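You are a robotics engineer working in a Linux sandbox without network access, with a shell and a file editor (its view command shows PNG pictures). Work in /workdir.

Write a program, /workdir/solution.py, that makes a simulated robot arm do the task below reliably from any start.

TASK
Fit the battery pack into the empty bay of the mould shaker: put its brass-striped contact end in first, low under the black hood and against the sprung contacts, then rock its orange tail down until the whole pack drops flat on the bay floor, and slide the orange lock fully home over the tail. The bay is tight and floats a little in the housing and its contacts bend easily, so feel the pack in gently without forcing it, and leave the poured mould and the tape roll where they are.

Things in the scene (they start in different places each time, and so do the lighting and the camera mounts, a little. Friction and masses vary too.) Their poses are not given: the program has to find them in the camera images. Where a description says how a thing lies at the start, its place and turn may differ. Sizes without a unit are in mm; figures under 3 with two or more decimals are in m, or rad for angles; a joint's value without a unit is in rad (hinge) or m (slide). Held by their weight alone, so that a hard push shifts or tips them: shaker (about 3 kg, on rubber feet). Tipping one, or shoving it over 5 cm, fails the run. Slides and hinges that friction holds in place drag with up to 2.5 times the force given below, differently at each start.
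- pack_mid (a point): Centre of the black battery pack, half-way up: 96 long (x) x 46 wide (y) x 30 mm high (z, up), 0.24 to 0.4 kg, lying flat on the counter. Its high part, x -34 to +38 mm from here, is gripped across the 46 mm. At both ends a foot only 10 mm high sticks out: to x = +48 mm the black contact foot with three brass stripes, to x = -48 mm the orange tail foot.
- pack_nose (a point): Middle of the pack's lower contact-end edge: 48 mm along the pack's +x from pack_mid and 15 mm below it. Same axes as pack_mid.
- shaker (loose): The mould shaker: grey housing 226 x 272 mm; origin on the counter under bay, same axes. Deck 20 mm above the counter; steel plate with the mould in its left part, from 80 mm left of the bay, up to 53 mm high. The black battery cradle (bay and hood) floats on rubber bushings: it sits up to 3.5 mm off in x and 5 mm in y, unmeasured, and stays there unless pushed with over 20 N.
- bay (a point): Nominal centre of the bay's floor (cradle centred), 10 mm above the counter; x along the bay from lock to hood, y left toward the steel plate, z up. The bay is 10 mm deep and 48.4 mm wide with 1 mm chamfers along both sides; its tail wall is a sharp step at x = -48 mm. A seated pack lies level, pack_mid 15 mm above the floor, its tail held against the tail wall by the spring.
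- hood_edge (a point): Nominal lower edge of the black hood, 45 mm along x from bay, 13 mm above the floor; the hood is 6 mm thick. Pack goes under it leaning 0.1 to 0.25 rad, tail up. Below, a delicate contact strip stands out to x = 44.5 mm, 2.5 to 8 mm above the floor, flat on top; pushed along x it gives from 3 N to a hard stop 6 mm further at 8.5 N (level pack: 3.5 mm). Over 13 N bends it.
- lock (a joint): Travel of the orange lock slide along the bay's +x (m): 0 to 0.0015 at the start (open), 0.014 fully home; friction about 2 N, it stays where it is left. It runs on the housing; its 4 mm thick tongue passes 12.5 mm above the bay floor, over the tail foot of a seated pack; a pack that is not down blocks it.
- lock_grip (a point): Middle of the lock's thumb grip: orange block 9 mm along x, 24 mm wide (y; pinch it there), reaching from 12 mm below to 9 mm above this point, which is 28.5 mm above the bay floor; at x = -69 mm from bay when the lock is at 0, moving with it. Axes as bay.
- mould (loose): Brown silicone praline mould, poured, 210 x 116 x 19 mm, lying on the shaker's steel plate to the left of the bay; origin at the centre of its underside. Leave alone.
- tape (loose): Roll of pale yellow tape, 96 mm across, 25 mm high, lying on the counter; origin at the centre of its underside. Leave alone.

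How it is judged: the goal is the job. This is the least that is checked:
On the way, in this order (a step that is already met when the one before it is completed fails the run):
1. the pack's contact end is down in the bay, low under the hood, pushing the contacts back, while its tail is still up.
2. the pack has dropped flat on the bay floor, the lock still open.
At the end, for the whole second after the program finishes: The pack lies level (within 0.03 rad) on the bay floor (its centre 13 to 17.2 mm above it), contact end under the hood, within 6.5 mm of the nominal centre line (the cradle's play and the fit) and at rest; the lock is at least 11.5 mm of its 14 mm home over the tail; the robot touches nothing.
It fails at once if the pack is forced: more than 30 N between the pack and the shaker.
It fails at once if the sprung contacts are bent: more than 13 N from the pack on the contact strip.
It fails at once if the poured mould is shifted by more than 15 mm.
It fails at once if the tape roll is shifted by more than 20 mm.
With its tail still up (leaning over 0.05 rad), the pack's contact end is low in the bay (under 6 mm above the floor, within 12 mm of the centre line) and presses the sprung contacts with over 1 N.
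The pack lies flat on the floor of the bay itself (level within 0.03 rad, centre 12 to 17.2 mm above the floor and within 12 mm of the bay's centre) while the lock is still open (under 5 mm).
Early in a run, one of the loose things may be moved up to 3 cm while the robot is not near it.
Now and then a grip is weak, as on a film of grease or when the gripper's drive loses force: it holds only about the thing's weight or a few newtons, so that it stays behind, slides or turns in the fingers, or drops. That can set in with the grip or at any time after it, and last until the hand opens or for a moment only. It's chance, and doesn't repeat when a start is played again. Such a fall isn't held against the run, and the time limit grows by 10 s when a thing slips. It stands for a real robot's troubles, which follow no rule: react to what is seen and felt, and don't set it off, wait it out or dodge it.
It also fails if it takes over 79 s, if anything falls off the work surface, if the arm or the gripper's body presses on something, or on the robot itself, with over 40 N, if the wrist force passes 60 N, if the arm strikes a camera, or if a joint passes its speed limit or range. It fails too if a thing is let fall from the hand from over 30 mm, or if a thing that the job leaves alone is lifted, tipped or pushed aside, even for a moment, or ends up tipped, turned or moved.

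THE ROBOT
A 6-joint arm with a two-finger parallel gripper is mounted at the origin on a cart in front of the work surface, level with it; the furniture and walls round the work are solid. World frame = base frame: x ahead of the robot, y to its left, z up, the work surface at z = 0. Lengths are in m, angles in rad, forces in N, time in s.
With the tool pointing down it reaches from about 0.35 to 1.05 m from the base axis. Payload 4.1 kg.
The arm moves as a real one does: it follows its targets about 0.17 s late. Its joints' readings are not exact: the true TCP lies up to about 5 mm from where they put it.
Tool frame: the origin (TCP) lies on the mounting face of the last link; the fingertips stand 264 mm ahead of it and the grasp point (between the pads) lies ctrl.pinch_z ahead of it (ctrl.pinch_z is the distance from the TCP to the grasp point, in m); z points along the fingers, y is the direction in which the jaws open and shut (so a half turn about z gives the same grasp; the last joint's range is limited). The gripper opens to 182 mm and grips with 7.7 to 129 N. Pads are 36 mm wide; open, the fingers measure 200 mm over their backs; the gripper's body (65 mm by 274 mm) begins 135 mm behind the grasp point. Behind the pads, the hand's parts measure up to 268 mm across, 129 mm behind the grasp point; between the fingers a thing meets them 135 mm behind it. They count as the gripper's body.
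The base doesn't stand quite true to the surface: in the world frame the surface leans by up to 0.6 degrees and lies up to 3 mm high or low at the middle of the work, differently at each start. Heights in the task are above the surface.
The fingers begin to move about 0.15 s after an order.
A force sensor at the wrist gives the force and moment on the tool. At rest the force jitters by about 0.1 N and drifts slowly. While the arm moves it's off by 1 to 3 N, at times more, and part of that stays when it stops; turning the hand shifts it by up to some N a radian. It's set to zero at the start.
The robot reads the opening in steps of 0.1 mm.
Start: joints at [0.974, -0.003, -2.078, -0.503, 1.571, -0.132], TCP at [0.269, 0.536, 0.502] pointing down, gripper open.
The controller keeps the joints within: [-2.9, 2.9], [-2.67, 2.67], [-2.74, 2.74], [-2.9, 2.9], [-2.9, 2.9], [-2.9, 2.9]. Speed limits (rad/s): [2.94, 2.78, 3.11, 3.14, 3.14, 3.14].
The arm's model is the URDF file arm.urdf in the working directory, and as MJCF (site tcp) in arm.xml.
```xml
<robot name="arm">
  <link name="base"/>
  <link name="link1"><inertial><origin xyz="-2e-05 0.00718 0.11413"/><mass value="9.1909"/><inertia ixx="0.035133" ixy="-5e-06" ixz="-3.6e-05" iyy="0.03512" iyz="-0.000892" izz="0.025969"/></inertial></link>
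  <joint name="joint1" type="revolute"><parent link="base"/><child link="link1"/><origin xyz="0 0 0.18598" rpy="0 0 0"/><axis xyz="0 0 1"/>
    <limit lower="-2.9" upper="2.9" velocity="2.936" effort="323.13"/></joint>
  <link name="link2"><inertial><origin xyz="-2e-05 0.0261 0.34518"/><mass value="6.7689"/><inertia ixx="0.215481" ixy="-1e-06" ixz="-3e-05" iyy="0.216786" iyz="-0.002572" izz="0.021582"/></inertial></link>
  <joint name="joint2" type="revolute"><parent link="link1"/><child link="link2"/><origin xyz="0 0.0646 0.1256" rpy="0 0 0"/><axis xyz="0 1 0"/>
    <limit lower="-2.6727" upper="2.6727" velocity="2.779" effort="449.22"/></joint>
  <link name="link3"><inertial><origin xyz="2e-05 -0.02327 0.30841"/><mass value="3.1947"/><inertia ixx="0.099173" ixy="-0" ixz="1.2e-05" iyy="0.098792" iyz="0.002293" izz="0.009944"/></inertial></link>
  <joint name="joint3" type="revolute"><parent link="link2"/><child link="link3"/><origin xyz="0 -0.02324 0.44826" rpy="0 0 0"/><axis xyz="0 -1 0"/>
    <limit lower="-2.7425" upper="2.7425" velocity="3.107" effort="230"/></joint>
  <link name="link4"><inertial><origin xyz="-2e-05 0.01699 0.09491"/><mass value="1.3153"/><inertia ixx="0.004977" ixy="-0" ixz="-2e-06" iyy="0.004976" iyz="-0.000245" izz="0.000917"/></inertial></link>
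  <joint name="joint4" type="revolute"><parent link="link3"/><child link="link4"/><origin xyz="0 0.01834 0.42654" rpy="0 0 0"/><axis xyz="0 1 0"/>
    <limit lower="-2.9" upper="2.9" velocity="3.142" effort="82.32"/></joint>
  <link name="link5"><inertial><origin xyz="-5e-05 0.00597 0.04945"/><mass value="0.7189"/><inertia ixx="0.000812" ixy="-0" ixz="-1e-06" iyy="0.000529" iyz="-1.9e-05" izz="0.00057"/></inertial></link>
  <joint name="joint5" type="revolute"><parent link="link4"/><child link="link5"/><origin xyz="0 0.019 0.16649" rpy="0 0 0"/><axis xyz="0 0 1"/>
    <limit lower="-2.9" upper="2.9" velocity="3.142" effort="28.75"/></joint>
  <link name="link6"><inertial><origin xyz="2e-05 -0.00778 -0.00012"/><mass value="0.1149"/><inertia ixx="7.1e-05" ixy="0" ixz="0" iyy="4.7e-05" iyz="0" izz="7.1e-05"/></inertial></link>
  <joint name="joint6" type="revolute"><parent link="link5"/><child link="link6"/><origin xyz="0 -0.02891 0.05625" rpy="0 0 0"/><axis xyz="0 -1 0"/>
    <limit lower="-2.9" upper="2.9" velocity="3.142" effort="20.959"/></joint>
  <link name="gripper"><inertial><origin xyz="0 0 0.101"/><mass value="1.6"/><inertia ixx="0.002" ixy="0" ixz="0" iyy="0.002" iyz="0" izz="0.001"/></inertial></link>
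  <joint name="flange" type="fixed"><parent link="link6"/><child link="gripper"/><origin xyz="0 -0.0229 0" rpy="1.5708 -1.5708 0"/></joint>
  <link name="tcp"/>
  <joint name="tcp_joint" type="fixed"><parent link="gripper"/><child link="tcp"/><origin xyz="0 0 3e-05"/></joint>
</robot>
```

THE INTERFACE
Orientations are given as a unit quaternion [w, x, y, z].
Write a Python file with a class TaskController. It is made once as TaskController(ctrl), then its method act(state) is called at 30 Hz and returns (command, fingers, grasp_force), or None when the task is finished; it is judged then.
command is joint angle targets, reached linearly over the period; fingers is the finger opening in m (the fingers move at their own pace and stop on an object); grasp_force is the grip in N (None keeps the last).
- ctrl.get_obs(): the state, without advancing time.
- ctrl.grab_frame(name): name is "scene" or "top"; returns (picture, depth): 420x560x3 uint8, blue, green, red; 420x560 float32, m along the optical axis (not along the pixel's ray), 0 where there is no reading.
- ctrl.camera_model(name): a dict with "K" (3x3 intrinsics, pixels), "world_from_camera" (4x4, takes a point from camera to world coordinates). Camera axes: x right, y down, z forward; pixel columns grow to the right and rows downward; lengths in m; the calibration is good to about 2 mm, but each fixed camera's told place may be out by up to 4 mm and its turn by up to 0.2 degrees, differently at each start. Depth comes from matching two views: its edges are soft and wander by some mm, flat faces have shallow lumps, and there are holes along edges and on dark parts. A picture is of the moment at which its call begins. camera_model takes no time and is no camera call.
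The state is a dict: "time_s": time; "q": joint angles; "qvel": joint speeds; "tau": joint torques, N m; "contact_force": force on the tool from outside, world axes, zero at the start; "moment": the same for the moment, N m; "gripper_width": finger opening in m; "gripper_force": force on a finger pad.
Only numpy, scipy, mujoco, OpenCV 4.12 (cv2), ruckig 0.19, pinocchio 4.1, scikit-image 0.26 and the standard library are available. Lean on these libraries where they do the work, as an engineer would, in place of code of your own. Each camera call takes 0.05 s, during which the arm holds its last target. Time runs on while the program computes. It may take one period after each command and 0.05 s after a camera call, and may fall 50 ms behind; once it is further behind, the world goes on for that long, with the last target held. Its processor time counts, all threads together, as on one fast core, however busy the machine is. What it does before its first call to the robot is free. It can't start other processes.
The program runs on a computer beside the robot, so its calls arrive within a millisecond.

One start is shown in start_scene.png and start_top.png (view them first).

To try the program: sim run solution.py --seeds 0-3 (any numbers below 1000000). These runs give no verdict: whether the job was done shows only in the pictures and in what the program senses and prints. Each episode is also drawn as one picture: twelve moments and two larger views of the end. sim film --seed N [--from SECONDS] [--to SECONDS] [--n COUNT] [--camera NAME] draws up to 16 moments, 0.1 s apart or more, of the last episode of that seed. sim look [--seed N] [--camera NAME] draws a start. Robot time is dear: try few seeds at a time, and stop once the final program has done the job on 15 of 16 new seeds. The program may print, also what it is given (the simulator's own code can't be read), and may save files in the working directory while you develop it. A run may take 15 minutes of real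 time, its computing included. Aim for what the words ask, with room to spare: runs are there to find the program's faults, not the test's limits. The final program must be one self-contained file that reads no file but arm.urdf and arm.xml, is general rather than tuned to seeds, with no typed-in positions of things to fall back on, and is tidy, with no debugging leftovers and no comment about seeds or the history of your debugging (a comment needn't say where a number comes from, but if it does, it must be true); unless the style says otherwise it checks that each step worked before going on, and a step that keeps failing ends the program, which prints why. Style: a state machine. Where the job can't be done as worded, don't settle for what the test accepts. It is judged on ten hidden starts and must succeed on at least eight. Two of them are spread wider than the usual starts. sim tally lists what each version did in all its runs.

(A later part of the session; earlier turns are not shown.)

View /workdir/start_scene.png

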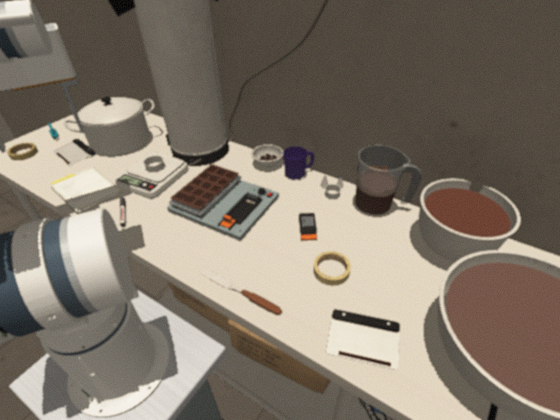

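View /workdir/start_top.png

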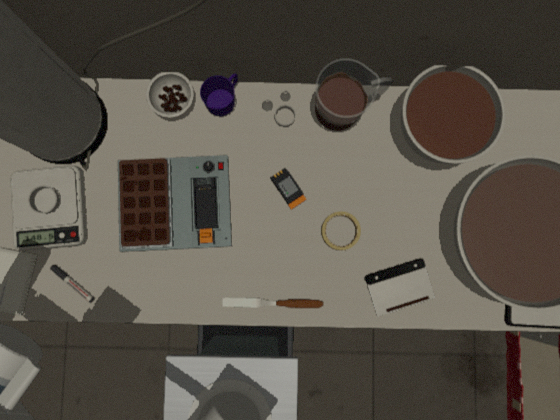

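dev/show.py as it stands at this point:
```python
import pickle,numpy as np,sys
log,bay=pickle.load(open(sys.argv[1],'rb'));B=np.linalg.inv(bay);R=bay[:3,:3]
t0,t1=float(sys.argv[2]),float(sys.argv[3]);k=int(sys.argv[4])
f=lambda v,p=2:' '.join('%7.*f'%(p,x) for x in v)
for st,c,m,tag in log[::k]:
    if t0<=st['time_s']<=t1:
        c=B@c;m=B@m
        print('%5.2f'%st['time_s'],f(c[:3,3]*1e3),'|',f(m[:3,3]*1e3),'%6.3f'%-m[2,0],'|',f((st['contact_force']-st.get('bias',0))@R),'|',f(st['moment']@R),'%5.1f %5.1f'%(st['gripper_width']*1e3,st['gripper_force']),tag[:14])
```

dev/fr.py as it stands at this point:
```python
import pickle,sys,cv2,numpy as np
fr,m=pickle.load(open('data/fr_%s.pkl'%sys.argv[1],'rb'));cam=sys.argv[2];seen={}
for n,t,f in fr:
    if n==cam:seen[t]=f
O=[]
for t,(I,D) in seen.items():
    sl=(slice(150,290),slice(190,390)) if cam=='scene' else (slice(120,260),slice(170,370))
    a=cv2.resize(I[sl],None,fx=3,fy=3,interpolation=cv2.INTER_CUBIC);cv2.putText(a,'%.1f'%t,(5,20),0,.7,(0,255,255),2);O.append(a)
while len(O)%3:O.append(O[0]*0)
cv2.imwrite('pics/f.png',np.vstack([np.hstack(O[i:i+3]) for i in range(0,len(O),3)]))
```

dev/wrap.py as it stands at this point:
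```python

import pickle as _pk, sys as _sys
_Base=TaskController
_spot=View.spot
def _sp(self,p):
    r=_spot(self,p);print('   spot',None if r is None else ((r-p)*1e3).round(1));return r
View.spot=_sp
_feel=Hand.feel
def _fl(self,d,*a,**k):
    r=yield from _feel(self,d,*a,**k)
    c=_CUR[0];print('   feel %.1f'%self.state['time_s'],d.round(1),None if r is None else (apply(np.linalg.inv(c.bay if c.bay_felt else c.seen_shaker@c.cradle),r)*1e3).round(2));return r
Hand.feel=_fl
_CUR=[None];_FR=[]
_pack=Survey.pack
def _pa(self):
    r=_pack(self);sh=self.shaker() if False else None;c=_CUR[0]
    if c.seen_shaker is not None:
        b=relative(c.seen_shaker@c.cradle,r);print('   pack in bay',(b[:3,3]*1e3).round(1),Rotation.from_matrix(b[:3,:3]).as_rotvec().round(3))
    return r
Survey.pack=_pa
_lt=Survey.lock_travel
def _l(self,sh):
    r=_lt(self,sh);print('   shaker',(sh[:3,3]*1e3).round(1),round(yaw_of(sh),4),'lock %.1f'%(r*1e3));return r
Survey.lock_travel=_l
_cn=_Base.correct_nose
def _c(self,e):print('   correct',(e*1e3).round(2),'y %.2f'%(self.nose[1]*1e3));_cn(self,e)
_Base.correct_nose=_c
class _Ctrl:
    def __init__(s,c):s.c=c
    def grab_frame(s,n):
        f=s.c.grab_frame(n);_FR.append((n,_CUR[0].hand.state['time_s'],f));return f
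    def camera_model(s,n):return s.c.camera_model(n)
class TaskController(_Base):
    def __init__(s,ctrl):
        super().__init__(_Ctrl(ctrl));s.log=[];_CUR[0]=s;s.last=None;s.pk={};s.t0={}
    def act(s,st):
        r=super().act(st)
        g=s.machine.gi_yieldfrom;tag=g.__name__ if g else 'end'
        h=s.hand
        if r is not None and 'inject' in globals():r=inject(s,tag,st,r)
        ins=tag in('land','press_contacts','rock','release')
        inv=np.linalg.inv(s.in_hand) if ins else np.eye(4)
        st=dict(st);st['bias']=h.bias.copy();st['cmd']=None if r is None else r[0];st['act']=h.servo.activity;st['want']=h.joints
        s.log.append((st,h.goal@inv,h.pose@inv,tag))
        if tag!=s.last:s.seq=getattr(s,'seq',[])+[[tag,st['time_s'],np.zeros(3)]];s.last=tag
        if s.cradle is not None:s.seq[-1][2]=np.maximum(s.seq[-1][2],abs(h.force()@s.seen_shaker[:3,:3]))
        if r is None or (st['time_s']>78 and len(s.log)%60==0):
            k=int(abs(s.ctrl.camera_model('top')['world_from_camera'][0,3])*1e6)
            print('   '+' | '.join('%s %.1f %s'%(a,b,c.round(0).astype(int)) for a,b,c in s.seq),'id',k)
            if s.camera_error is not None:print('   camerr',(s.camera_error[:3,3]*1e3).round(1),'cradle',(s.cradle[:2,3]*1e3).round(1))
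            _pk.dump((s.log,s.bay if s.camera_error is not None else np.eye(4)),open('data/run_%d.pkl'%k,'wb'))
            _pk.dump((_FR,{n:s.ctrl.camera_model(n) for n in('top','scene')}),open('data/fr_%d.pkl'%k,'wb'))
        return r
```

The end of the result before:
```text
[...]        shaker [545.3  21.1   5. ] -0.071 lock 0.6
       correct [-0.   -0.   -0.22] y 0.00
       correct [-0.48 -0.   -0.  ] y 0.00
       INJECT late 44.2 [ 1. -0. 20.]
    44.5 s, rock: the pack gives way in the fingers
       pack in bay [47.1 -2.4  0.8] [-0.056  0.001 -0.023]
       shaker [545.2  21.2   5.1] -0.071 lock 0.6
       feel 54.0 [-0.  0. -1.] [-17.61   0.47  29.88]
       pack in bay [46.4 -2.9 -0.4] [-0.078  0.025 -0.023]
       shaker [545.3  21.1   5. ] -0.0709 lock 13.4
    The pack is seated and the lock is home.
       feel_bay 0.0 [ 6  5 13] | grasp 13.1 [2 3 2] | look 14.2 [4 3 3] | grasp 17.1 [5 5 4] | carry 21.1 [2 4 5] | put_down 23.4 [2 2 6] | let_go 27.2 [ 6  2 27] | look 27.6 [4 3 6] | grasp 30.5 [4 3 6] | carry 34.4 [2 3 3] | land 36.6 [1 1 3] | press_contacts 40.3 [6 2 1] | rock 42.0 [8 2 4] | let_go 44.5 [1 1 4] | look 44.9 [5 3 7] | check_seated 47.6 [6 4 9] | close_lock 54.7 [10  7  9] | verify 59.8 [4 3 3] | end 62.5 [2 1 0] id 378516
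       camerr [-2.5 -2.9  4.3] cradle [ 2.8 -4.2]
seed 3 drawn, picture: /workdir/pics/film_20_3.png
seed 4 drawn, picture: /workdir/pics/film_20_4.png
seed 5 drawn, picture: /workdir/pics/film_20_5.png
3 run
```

```bash
cd /workdir; sed -i 's/_pk.dump((_FR,/_pk.dump((_FR[-26:],/' dev/wrap.py; rm data/fr_412462.pkl data/fr_378516.pkl; python dev/show.py data/run_412462.pkl 24.6 30.4 3 | cut -c1-140; python dev/show.py data/run_412462.pkl 53.4 56.4 3 | cut -c1-140;  python dev/show.py data/run_412462.pkl 60.3 63 3 | cut -c1-140; python dev/fr.py 388963 top
```

View /workdir/pics/f.png

View /workdir/pics/film_20_3.png

```text
24.62   38.59    0.04   17.05 |   38.71   -1.03   19.45  0.218 |   -0.21   -0.15   -3.16 |   -0.01   -0.60   -0.01  45.8  46.5 land
24.72   38.59    0.04   14.68 |   38.66   -1.03   16.39  0.218 |    0.34    0.40   -2.43 |    0.07   -0.60   -0.03  45.8  46.5 land
24.82   38.59    0.04   13.99 |   38.41   -0.98   14.02  0.218 |    0.26   -1.02   -3.31 |   -0.07   -0.61    0.00  45.8  46.5 land
24.92   38.59    0.04   13.98 |   38.46   -0.44   13.68  0.218 |    0.13    0.36   -3.01 |    0.11   -0.64   -0.04  45.8  46.5 land
25.02   38.59    0.04   13.98 |   38.46   -0.45   13.68  0.218 |    0.06   -0.16   -2.96 |    0.07   -0.61   -0.03  45.8  46.5 land
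25.12   38.59    0.04   13.98 |   38.47   -0.45   13.68  0.218 |    0.02    0.20   -3.08 |    0.07   -0.60   -0.03  45.8  46.5 land
25.22   38.59    0.04   13.69 |   38.46   -0.45   13.68  0.218 |   -0.11   -0.04    0.08 |    0.07   -0.60   -0.02  45.8  46.5 land
25.32   38.59    0.04   12.83 |   38.97   -0.51   13.83  0.217 |    0.31   -0.00    0.46 |    0.07   -0.61   -0.03  45.8  46.5 land
25.42   38.59    0.04   11.98 |   38.93   -0.50   12.63  0.218 |    0.35    0.18   -0.16 |    0.07   -0.62   -0.03  45.8  46.5 land
25.52   38.59    0.04   11.08 |   38.00   -0.39   11.32  0.219 |   -0.09   -0.32   -0.67 |    0.08   -0.55   -0.03  45.8  46.5 land
25.62   38.59    0.04   10.20 |   38.48   -0.44   10.84  0.218 |    0.13    0.09   -0.13 |    0.07   -0.61   -0.03  45.8  46.5 land
25.72   38.59    0.04    9.31 |   38.91   -0.49   10.25  0.217 |    0.30    0.12    0.03 |    0.10   -0.61   -0.03  45.8  46.5 land
25.82   38.59    0.04    8.61 |   38.81   -0.48    9.28  0.217 |    0.56   -0.22    1.21 |    0.06   -0.58   -0.03  45.8  46.5 land
25.92   38.59    0.04    7.99 |   38.21   -0.40    8.23  0.218 |   -0.04    0.16    1.34 |    0.11   -0.51   -0.03  45.8  46.5 land
26.02   38.59    0.04    7.53 |   38.53   -0.44    7.81  0.218 |   -0.18    0.18    1.15 |    0.10   -0.50   -0.03  45.8  46.5 land
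26.12   38.59    0.04    7.06 |   38.77   -0.46    7.52  0.218 |   -0.26    0.19    1.58 |    0.10   -0.48   -0.03  45.8  46.5 land
26.22   38.59    0.04    6.53 |   38.92   -0.48    7.14  0.217 |   -0.32    0.22    1.04 |    0.11   -0.48   -0.03  45.8  46.5 land
26.32   38.60    0.04    6.05 |   38.84   -0.47    6.56  0.217 |   -0.20   -0.04    1.32 |    0.08   -0.50   -0.03  45.8  46.5 land
26.42   38.60    0.04    5.75 |   38.31   -0.41    5.76  0.218 |   -0.86   -0.00    3.85 |    0.14   -0.09   -0.04  45.8  46.5 land
26.52   38.59    0.04    6.43 |   38.55   -0.43    5.60  0.218 |   -1.02    0.17    5.48 |    0.19   -0.02   -0.04  45.8  46.5 land
26.62   38.59    0.04    6.22 |   38.08   -0.39    6.00  0.219 |   -0.69    0.06    0.51 |    0.06   -0.49   -0.03  45.8  46.5 land
26.72   38.60    0.04    5.51 |   38.38   -0.42    6.27  0.218 |   -0.12   -0.05    0.76 |    0.07   -0.55   -0.04  45.8  46.5 land
26.82   38.60    0.04    5.03 |   39.25   -0.50    5.81  0.217 |    0.92    0.07    3.83 |    0.13   -0.56   -0.04  45.8  46.5 land
26.92   38.60    0.04    5.79 |   39.44   -0.56    5.48  0.216 |    0.18   -0.73    4.66 |   -0.16   -0.34   -0.05  45.8  46.5 land
27.02   38.60    0.03    5.50 |   38.65   -0.49    5.71  0.218 |    0.22   -1.40    0.97 |   -0.37   -0.63   -0.01  45.8  46.5 land
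27.12   38.60    0.00    4.97 |   38.67   -0.49    5.72  0.218 |   -0.65   -1.08    1.49 |   -0.30   -0.41   -0.02  45.8  46.5 land
27.22   38.60    0.00    5.35 |   39.42   -0.56    5.43  0.216 |    2.36   -0.76    7.30 |   -0.22   -0.66   -0.01  45.8  46.5 land
27.32   38.60   -0.02    5.91 |   38.93   -0.51    5.47  0.217 |    2.32   -1.43    3.27 |   -0.33   -0.97   -0.03  45.8  46.5 land
27.42   38.60   -0.04    5.31 |   38.36   -0.40    5.81  0.218 |    0.09    0.57    1.03 |    0.23   -0.55   -0.05  45.8  46.5 land
27.52   38.60   -0.04    5.60 |   38.79   -0.46    5.50  0.217 |   -0.51    0.13    5.89 |    0.19   -0.05   -0.02  45.8  46.5 land
27.62   38.59   -0.04    6.30 |   38.77   -0.46    5.52  0.217 |    1.01   -0.42    3.92 |    0.10   -0.59   -0.01  45.8  46.5 land
27.72   38.59   -0.04    6.47 |   37.94   -0.37    5.97  0.219 |    0.84   -0.04    1.19 |    0.08   -0.62   -0.03  45.8  46.5 land
27.82   38.59   -0.04    7.17 |   37.88   -0.36    5.99  0.219 |    0.76   -0.37    0.53 |    0.08   -0.68   -0.03  45.8  46.5 land
27.92   38.59   -0.04    7.58 |   37.97   -0.38    6.88  0.219 |    0.34    0.01    0.55 |    0.07   -0.62   -0.03  45.8  46.5 land
28.02   38.59   -0.05    7.59 |   38.23   -0.40    7.38  0.219 |    0.24   -0.01    0.24 |    0.09   -0.59   -0.03  45.8  46.5 land
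28.12   38.59   -0.47    7.59 |   38.24   -0.40    7.38  0.219 |    0.15   -0.08    0.05 |    0.08   -0.59   -0.03  45.8  46.5 land
28.22   38.59   -1.56    7.59 |   38.24   -0.55    7.38  0.219 |   -0.05    0.72   -0.14 |    0.16   -0.58   -0.05  45.8  46.5 land
28.32   38.59   -2.37    7.59 |   38.28   -2.24    7.38  0.219 |    0.33   -0.96    0.01 |    0.03   -0.60   -0.02  45.8  46.5 land
28.42   38.59   -2.46    7.59 |   38.29   -2.59    7.37  0.219 |    0.45   -0.06    0.26 |    0.05   -0.60   -0.03  45.8  46.5 land
28.52   38.59   -2.46    7.00 |   38.29   -2.57    7.37  0.219 |    0.18    0.03    0.20 |    0.07   -0.60   -0.02  45.8  46.5 land
28.62   38.59   -2.46    6.32 |   39.29   -2.67    7.48  0.216 |   -1.07    0.11    1.15 |    0.11   -0.26   -0.05  45.8  46.5 land
28.72   38.60   -2.46    5.43 |   38.83   -2.61    6.36  0.218 |   -0.42   -0.38   -0.28 |    0.08   -0.53   -0.04  45.8  46.5 land
28.82   38.60   -2.46    4.64 |   38.67   -2.59    5.41  0.217 |    0.48    0.35    0.06 |    0.07   -0.57   -0.02  45.8  46.5 land
28.92   38.60   -2.46    3.92 |   38.91   -2.61    4.78  0.217 |    0.05    0.27    0.81 |    0.09   -0.51   -0.04  45.8  46.5 land
29.02   38.60   -2.46    3.29 |   39.12   -2.63    4.17  0.217 |    1.01    0.43    1.24 |    0.13   -0.62   -0.06  45.8  46.5 land
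29.12   38.60   -2.46    0.78 |   38.86   -2.60   -0.13  0.217 |   -0.32    0.69    7.45 |    0.17    0.03   -0.06  45.8  46.5 land
29.22   38.60   -2.46    0.78 |   38.07   -2.51    0.32  0.219 |   -0.88   -0.21   -0.10 |    0.06   -0.48   -0.04  45.8  46.5 land
29.32   38.60   -2.46    0.78 |   38.02   -2.51    0.29  0.219 |    0.40   -0.28    0.12 |    0.07   -0.62   -0.03  45.8  46.5 land
29.42   38.93   -2.46    0.78 |   38.01   -2.51    0.28  0.219 |    0.20    0.10   -0.12 |    0.08   -0.59   -0.03  45.8  46.5 press_contact
29.52   39.43   -2.46    0.78 |   38.81   -2.60    0.65  0.218 |   -0.03   -0.50   -0.42 |    0.08   -0.55   -0.04  45.8  46.5 press_contact
29.62   39.93   -2.46    0.78 |   38.94   -2.61    0.27  0.219 |   -0.64    0.14   -0.50 |    0.08   -0.55   -0.04  45.8  46.5 press_contact
29.72   40.43   -2.46    0.78 |   39.44   -2.67    0.43  0.219 |   -0.08   -0.29   -0.09 |    0.08   -0.52   -0.04  45.8  46.5 press_contact
29.82   43.82   -2.46    0.78 |   42.99   -2.74    0.57  0.218 |   -2.55    0.33    1.26 |    0.20    0.28   -0.05  45.8  46.5 press_contact
29.92   44.22   -2.46    0.78 |   43.48   -2.85    0.57  0.218 |   -3.01    0.66    1.32 |    0.30    0.39   -0.06  45.8  46.5 press_contact
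30.02   44.62   -2.46    0.78 |   43.85   -2.89    0.54  0.218 |   -2.94    0.51    2.61 |    0.27    0.38   -0.05  45.8  46.5 press_contact
30.12   45.02   -2.46    0.78 |   44.16   -2.88    0.47  0.219 |   -3.95    0.31    2.28 |    0.24    0.60   -0.05  45.8  46.5 press_contact
30.22   45.32   -2.46    0.78 |   44.73   -2.76    0.56  0.218 |   -5.79    0.39   -0.16 |    0.03    0.83   -0.05  45.8  46.5 rock
30.32   45.62   -2.46    0.78 |   45.95   -2.85    0.88  0.210 |   -2.10    0.66    1.34 |    0.13   -0.01   -0.04  45.8  46.5 rock
53.41   38.59    0.09   15.33 |   38.14   -0.50   17.11  0.220 |    0.46    0.52    0.51 |    0.07   -0.62   -0.02  45.8  70.0 land
53.51   38.59    0.09   14.09 |   37.91   -0.47   14.29  0.220 |    0.27    0.28    0.17 |    0.08   -0.61   -0.04  45.8  70.0 land
53.61   38.59    0.09   14.00 |   37.87   -0.45   13.35  0.220 |    0.57    1.03    0.72 |    0.07   -0.61   -0.03  45.8  70.0 land
53.71   38.59    0.09   14.00 |   38.02   -0.47   13.43  0.220 |    0.48    0.53    0.44 |    0.08   -0.61   -0.04  45.8  70.0 land
53.81   38.59    0.09   14.00 |   38.16   -0.49   13.50  0.220 |    0.22    0.80    0.69 |    0.09   -0.59   -0.04  45.8  70.0 land
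53.91   38.59    0.09   14.00 |   38.17   -0.49   13.50  0.220 |    0.22    0.60    0.57 |    0.08   -0.61   -0.03  45.8  70.0 land
54.01   38.59    0.09   13.11 |   38.17   -0.49   13.50  0.220 |   -0.09    0.11   -0.25 |    0.08   -0.56   -0.04  45.8  70.0 land
54.11   38.59    0.09   12.33 |   38.98   -0.58   12.99  0.218 |   -0.11   -0.66   -0.12 |    0.07   -0.64   -0.03  45.8  70.0 land
54.21   38.59    0.09   11.48 |   37.88   -0.45   11.56  0.220 |   -0.00    0.13   -0.63 |    0.09   -0.57   -0.03  45.8  70.0 land
54.31   38.59    0.09   10.58 |   38.16   -0.48   11.01  0.219 |    0.42    0.11   -0.30 |    0.08   -0.60   -0.03  45.8  70.0 land
54.41   38.59    0.09    9.69 |   38.68   -0.54   10.48  0.218 |    0.02   -0.35    0.06 |    0.09   -0.60   -0.04  45.8  70.0 land
54.51   38.59    0.09    8.85 |   39.01   -0.58    9.78  0.218 |    0.64   -0.10    0.52 |    0.05   -0.67   -0.03  45.8  70.0 land
54.61   38.59    0.07    8.39 |   38.34   -0.70    8.55  0.219 |   -0.03   -1.39    2.13 |   -0.31   -0.55   -0.01  45.8  70.0 land
54.71   38.59   -0.01    8.44 |   38.48   -0.78    8.27  0.219 |   -0.59   -1.79    3.37 |   -0.40   -0.30    0.02  45.8  70.0 land
54.81   38.59   -0.09    8.55 |   38.48   -0.75    8.27  0.219 |   -0.62   -2.10    3.30 |   -0.46   -0.30    0.03  45.8  70.0 land
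54.91   38.59   -0.20    8.63 |   38.48   -0.74    8.27  0.219 |   -0.75   -2.06    3.16 |   -0.46   -0.31    0.02  45.8  70.0 land
55.01   38.59   -0.29    8.65 |   38.29   -0.71    8.36  0.219 |    0.44   -1.76    2.71 |   -0.48   -0.61   -0.00  45.8  70.0 land
55.11   38.59   -0.36    8.47 |   38.31   -0.72    8.41  0.219 |    0.28   -1.80    2.37 |   -0.46   -0.60    0.00  45.8  70.0 land
55.21   38.59   -0.45    8.32 |   38.32   -0.72    8.42  0.219 |    0.31   -1.70    2.51 |   -0.46   -0.59    0.00  45.8  70.0 land
55.31   38.59   -0.55    8.14 |   38.68   -0.76    8.42  0.218 |   -0.61   -2.03    2.74 |   -0.44   -0.35    0.02  45.8  70.0 land
55.41   38.59   -0.70    7.88 |   38.55   -0.76    8.10  0.219 |   -0.54   -3.46    0.93 |   -1.03   -0.42    0.05  45.8  70.0 land
55.51   38.59   -0.97    7.33 |   38.68   -0.79    7.90  0.218 |   -2.62   -4.06    1.45 |   -1.14    0.06    0.09  45.8  70.0 land
55.61   38.59   -1.16    6.59 |   39.10   -1.42    7.42  0.218 |    0.34   -2.42    0.91 |   -0.66   -0.66    0.02  45.8  70.0 land
55.71   38.59   -1.32    5.96 |   38.62   -1.56    6.42  0.218 |    0.51   -3.07    0.53 |   -0.84   -0.75    0.01  45.8  70.0 land
55.81   38.59   -1.58    5.33 |   38.66   -1.57    5.85  0.219 |   -0.56   -3.92    1.08 |   -1.08   -0.38    0.08  45.8  70.0 land
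55.91   38.59   -1.88    4.76 |   38.87   -1.58    5.36  0.218 |   -0.66   -3.95    1.49 |   -1.16   -0.34    0.09  45.8  70.0 land
56.01   38.59   -2.06    4.14 |   38.40   -1.97    4.50  0.219 |   -0.29   -0.31   -0.33 |    0.05   -0.59   -0.02  45.8  70.0 land
56.11   38.59   -2.06    3.26 |   38.40   -2.24    3.83  0.219 |    0.45    0.36    0.23 |    0.09   -0.62   -0.04  45.8  70.0 land
56.21   38.59   -2.06    2.73 |   38.42   -2.24    2.91  0.219 |    0.35    0.18   -0.39 |    0.07   -0.60   -0.03  45.8  70.0 land
56.31   38.58   -2.06    2.33 |   38.40   -2.24    2.47  0.219 |   -0.09   -0.04   -0.31 |    0.08   -0.60   -0.04  45.8  70.0 land
60.31   46.60   -2.06    0.80 |   46.31   -2.11    0.62  0.141 |   -5.42   -0.25   -1.08 |    0.00    1.22   -0.04  45.8  70.0 rock
60.41   46.64   -2.06    0.80 |   46.38   -2.11    0.63  0.135 |   -5.46   -0.02   -1.34 |    0.03    1.24   -0.03  45.8  70.0 rock
60.51   46.69   -2.06    0.80 |   46.44   -2.10    0.68  0.129 |   -5.90   -0.37   -1.09 |    0.00    1.26   -0.04  45.8  70.0 rock
60.61   46.73   -2.06    0.80 |   46.55   -2.09    0.79  0.123 |   -6.00   -0.30   -1.07 |    0.02    1.30   -0.04  45.8  70.0 rock
60.71   46.77   -2.06    0.80 |   46.68   -2.10    0.95  0.117 |   -5.58    0.03   -1.11 |    0.04    1.34   -0.05  45.8  70.0 rock
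60.81   46.82   -2.06    0.80 |   46.72   -2.09    0.82  0.111 |   -5.49    0.02   -0.52 |    0.01    1.33   -0.04  45.8  70.0 rock
60.91   46.86   -2.06    0.80 |   46.83   -2.09    0.91  0.105 |   -5.13   -0.45   -1.17 |    0.02    1.37   -0.04  45.8  70.0 rock
61.01   46.88   -2.06    0.80 |   46.85   -2.08    0.90  0.099 |   -5.96   -0.36    1.29 |    0.01    1.62   -0.05  45.8  70.0 rock
61.11   46.88   -2.06    0.80 |   47.14   -2.11    1.13  0.092 |   -6.56   -0.44    2.96 |    0.05    1.99   -0.05  45.8  70.0 rock
61.21   46.88   -2.06    0.80 |   47.29   -2.09    1.31  0.086 |   -7.55    0.16    6.05 |    0.11    2.44   -0.05  45.8  70.0 rock
61.31   46.88   -2.06    0.80 |   46.16   -1.98    0.58  0.097 |   -2.38    0.01    5.75 |   -0.04    0.96   -0.04  45.8  70.0 rock
61.41   46.88   -2.05    0.80 |   46.03   -2.40    0.25  0.112 |   -4.57    1.28   -0.68 |    0.52    1.12   -0.01  45.8  70.0 rock
61.51   46.98   -2.05    0.80 |   46.44   -2.45    0.51  0.112 |   -5.11   -0.85   -0.47 |    0.05    1.26   -0.03  45.8  70.0 rock
61.61   47.28   -2.05    0.80 |   46.72   -2.43    0.74  0.108 |   -4.37   -0.89   -0.09 |   -0.00    1.25   -0.04  45.8  70.0 rock
61.71   47.48   -2.08    0.80 |   46.58   -2.06    0.29  0.102 |   -6.03   -0.47    6.95 |   -0.06    2.00   -0.04  45.8  70.0 rock
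61.81   47.48   -2.08    0.80 |   45.95   -1.96   -0.19  0.113 |   -1.47   -0.20    4.90 |   -0.17    0.63   -0.04  45.8  70.0 rock
61.91   47.48   -2.08    0.80 |   46.56   -2.12    0.10  0.125 |   -4.81    0.35   -0.01 |    0.17    1.30   -0.04  45.8  70.0 rock
62.01   47.58   -2.08    0.80 |   47.01   -2.17    0.39  0.125 |   -5.51    0.48   -0.51 |    0.19    1.32   -0.03  45.8  70.0 rock
62.11   47.88   -2.08    0.80 |   47.25   -2.03    0.55  0.122 |   -5.28   -0.37   -0.87 |   -0.12    1.39   -0.04  45.8  70.0 rock
62.21   48.18   -2.12    0.80 |   47.23   -1.92    0.40  0.115 |   -5.98   -1.75    0.28 |   -0.33    1.46   -0.04  45.8  70.0 rock
62.31   48.45   -2.16    0.80 |   47.79   -1.94    0.42  0.109 |   -6.44   -1.17   -0.55 |   -0.25    1.60   -0.06  45.8  70.0 rock
62.41   48.48   -2.16    0.80 |   48.04   -2.10    0.50  0.102 |   -6.75   -0.21   -0.79 |    0.08    1.70   -0.04  45.8  70.0 rock
62.51   48.48   -2.16    0.80 |   48.01   -2.05    0.52  0.096 |   -6.55   -0.71   -0.99 |   -0.05    1.70   -0.04  45.8  70.0 rock
62.61   48.48   -2.16    0.80 |   48.05   -2.04    0.55  0.090 |   -6.50   -0.46   -1.38 |   -0.05    1.72   -0.04  45.8  70.0 rock
62.71   48.48   -2.16    0.80 |   48.09   -2.06    0.55  0.084 |   -6.57   -0.16   -1.59 |   -0.01    1.75   -0.03  45.8  70.0 rock
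62.81   48.48   -2.16    0.80 |   48.11   -2.07    0.55  0.078 |   -6.80   -0.32   -1.24 |    0.00    1.76   -0.05  45.8  70.0 rock
62.91   48.48   -2.16    0.80 |   48.12   -2.07    0.55  0.072 |   -6.46   -0.51   -1.55 |    0.01    1.77   -0.04  45.8  70.0 rock
```

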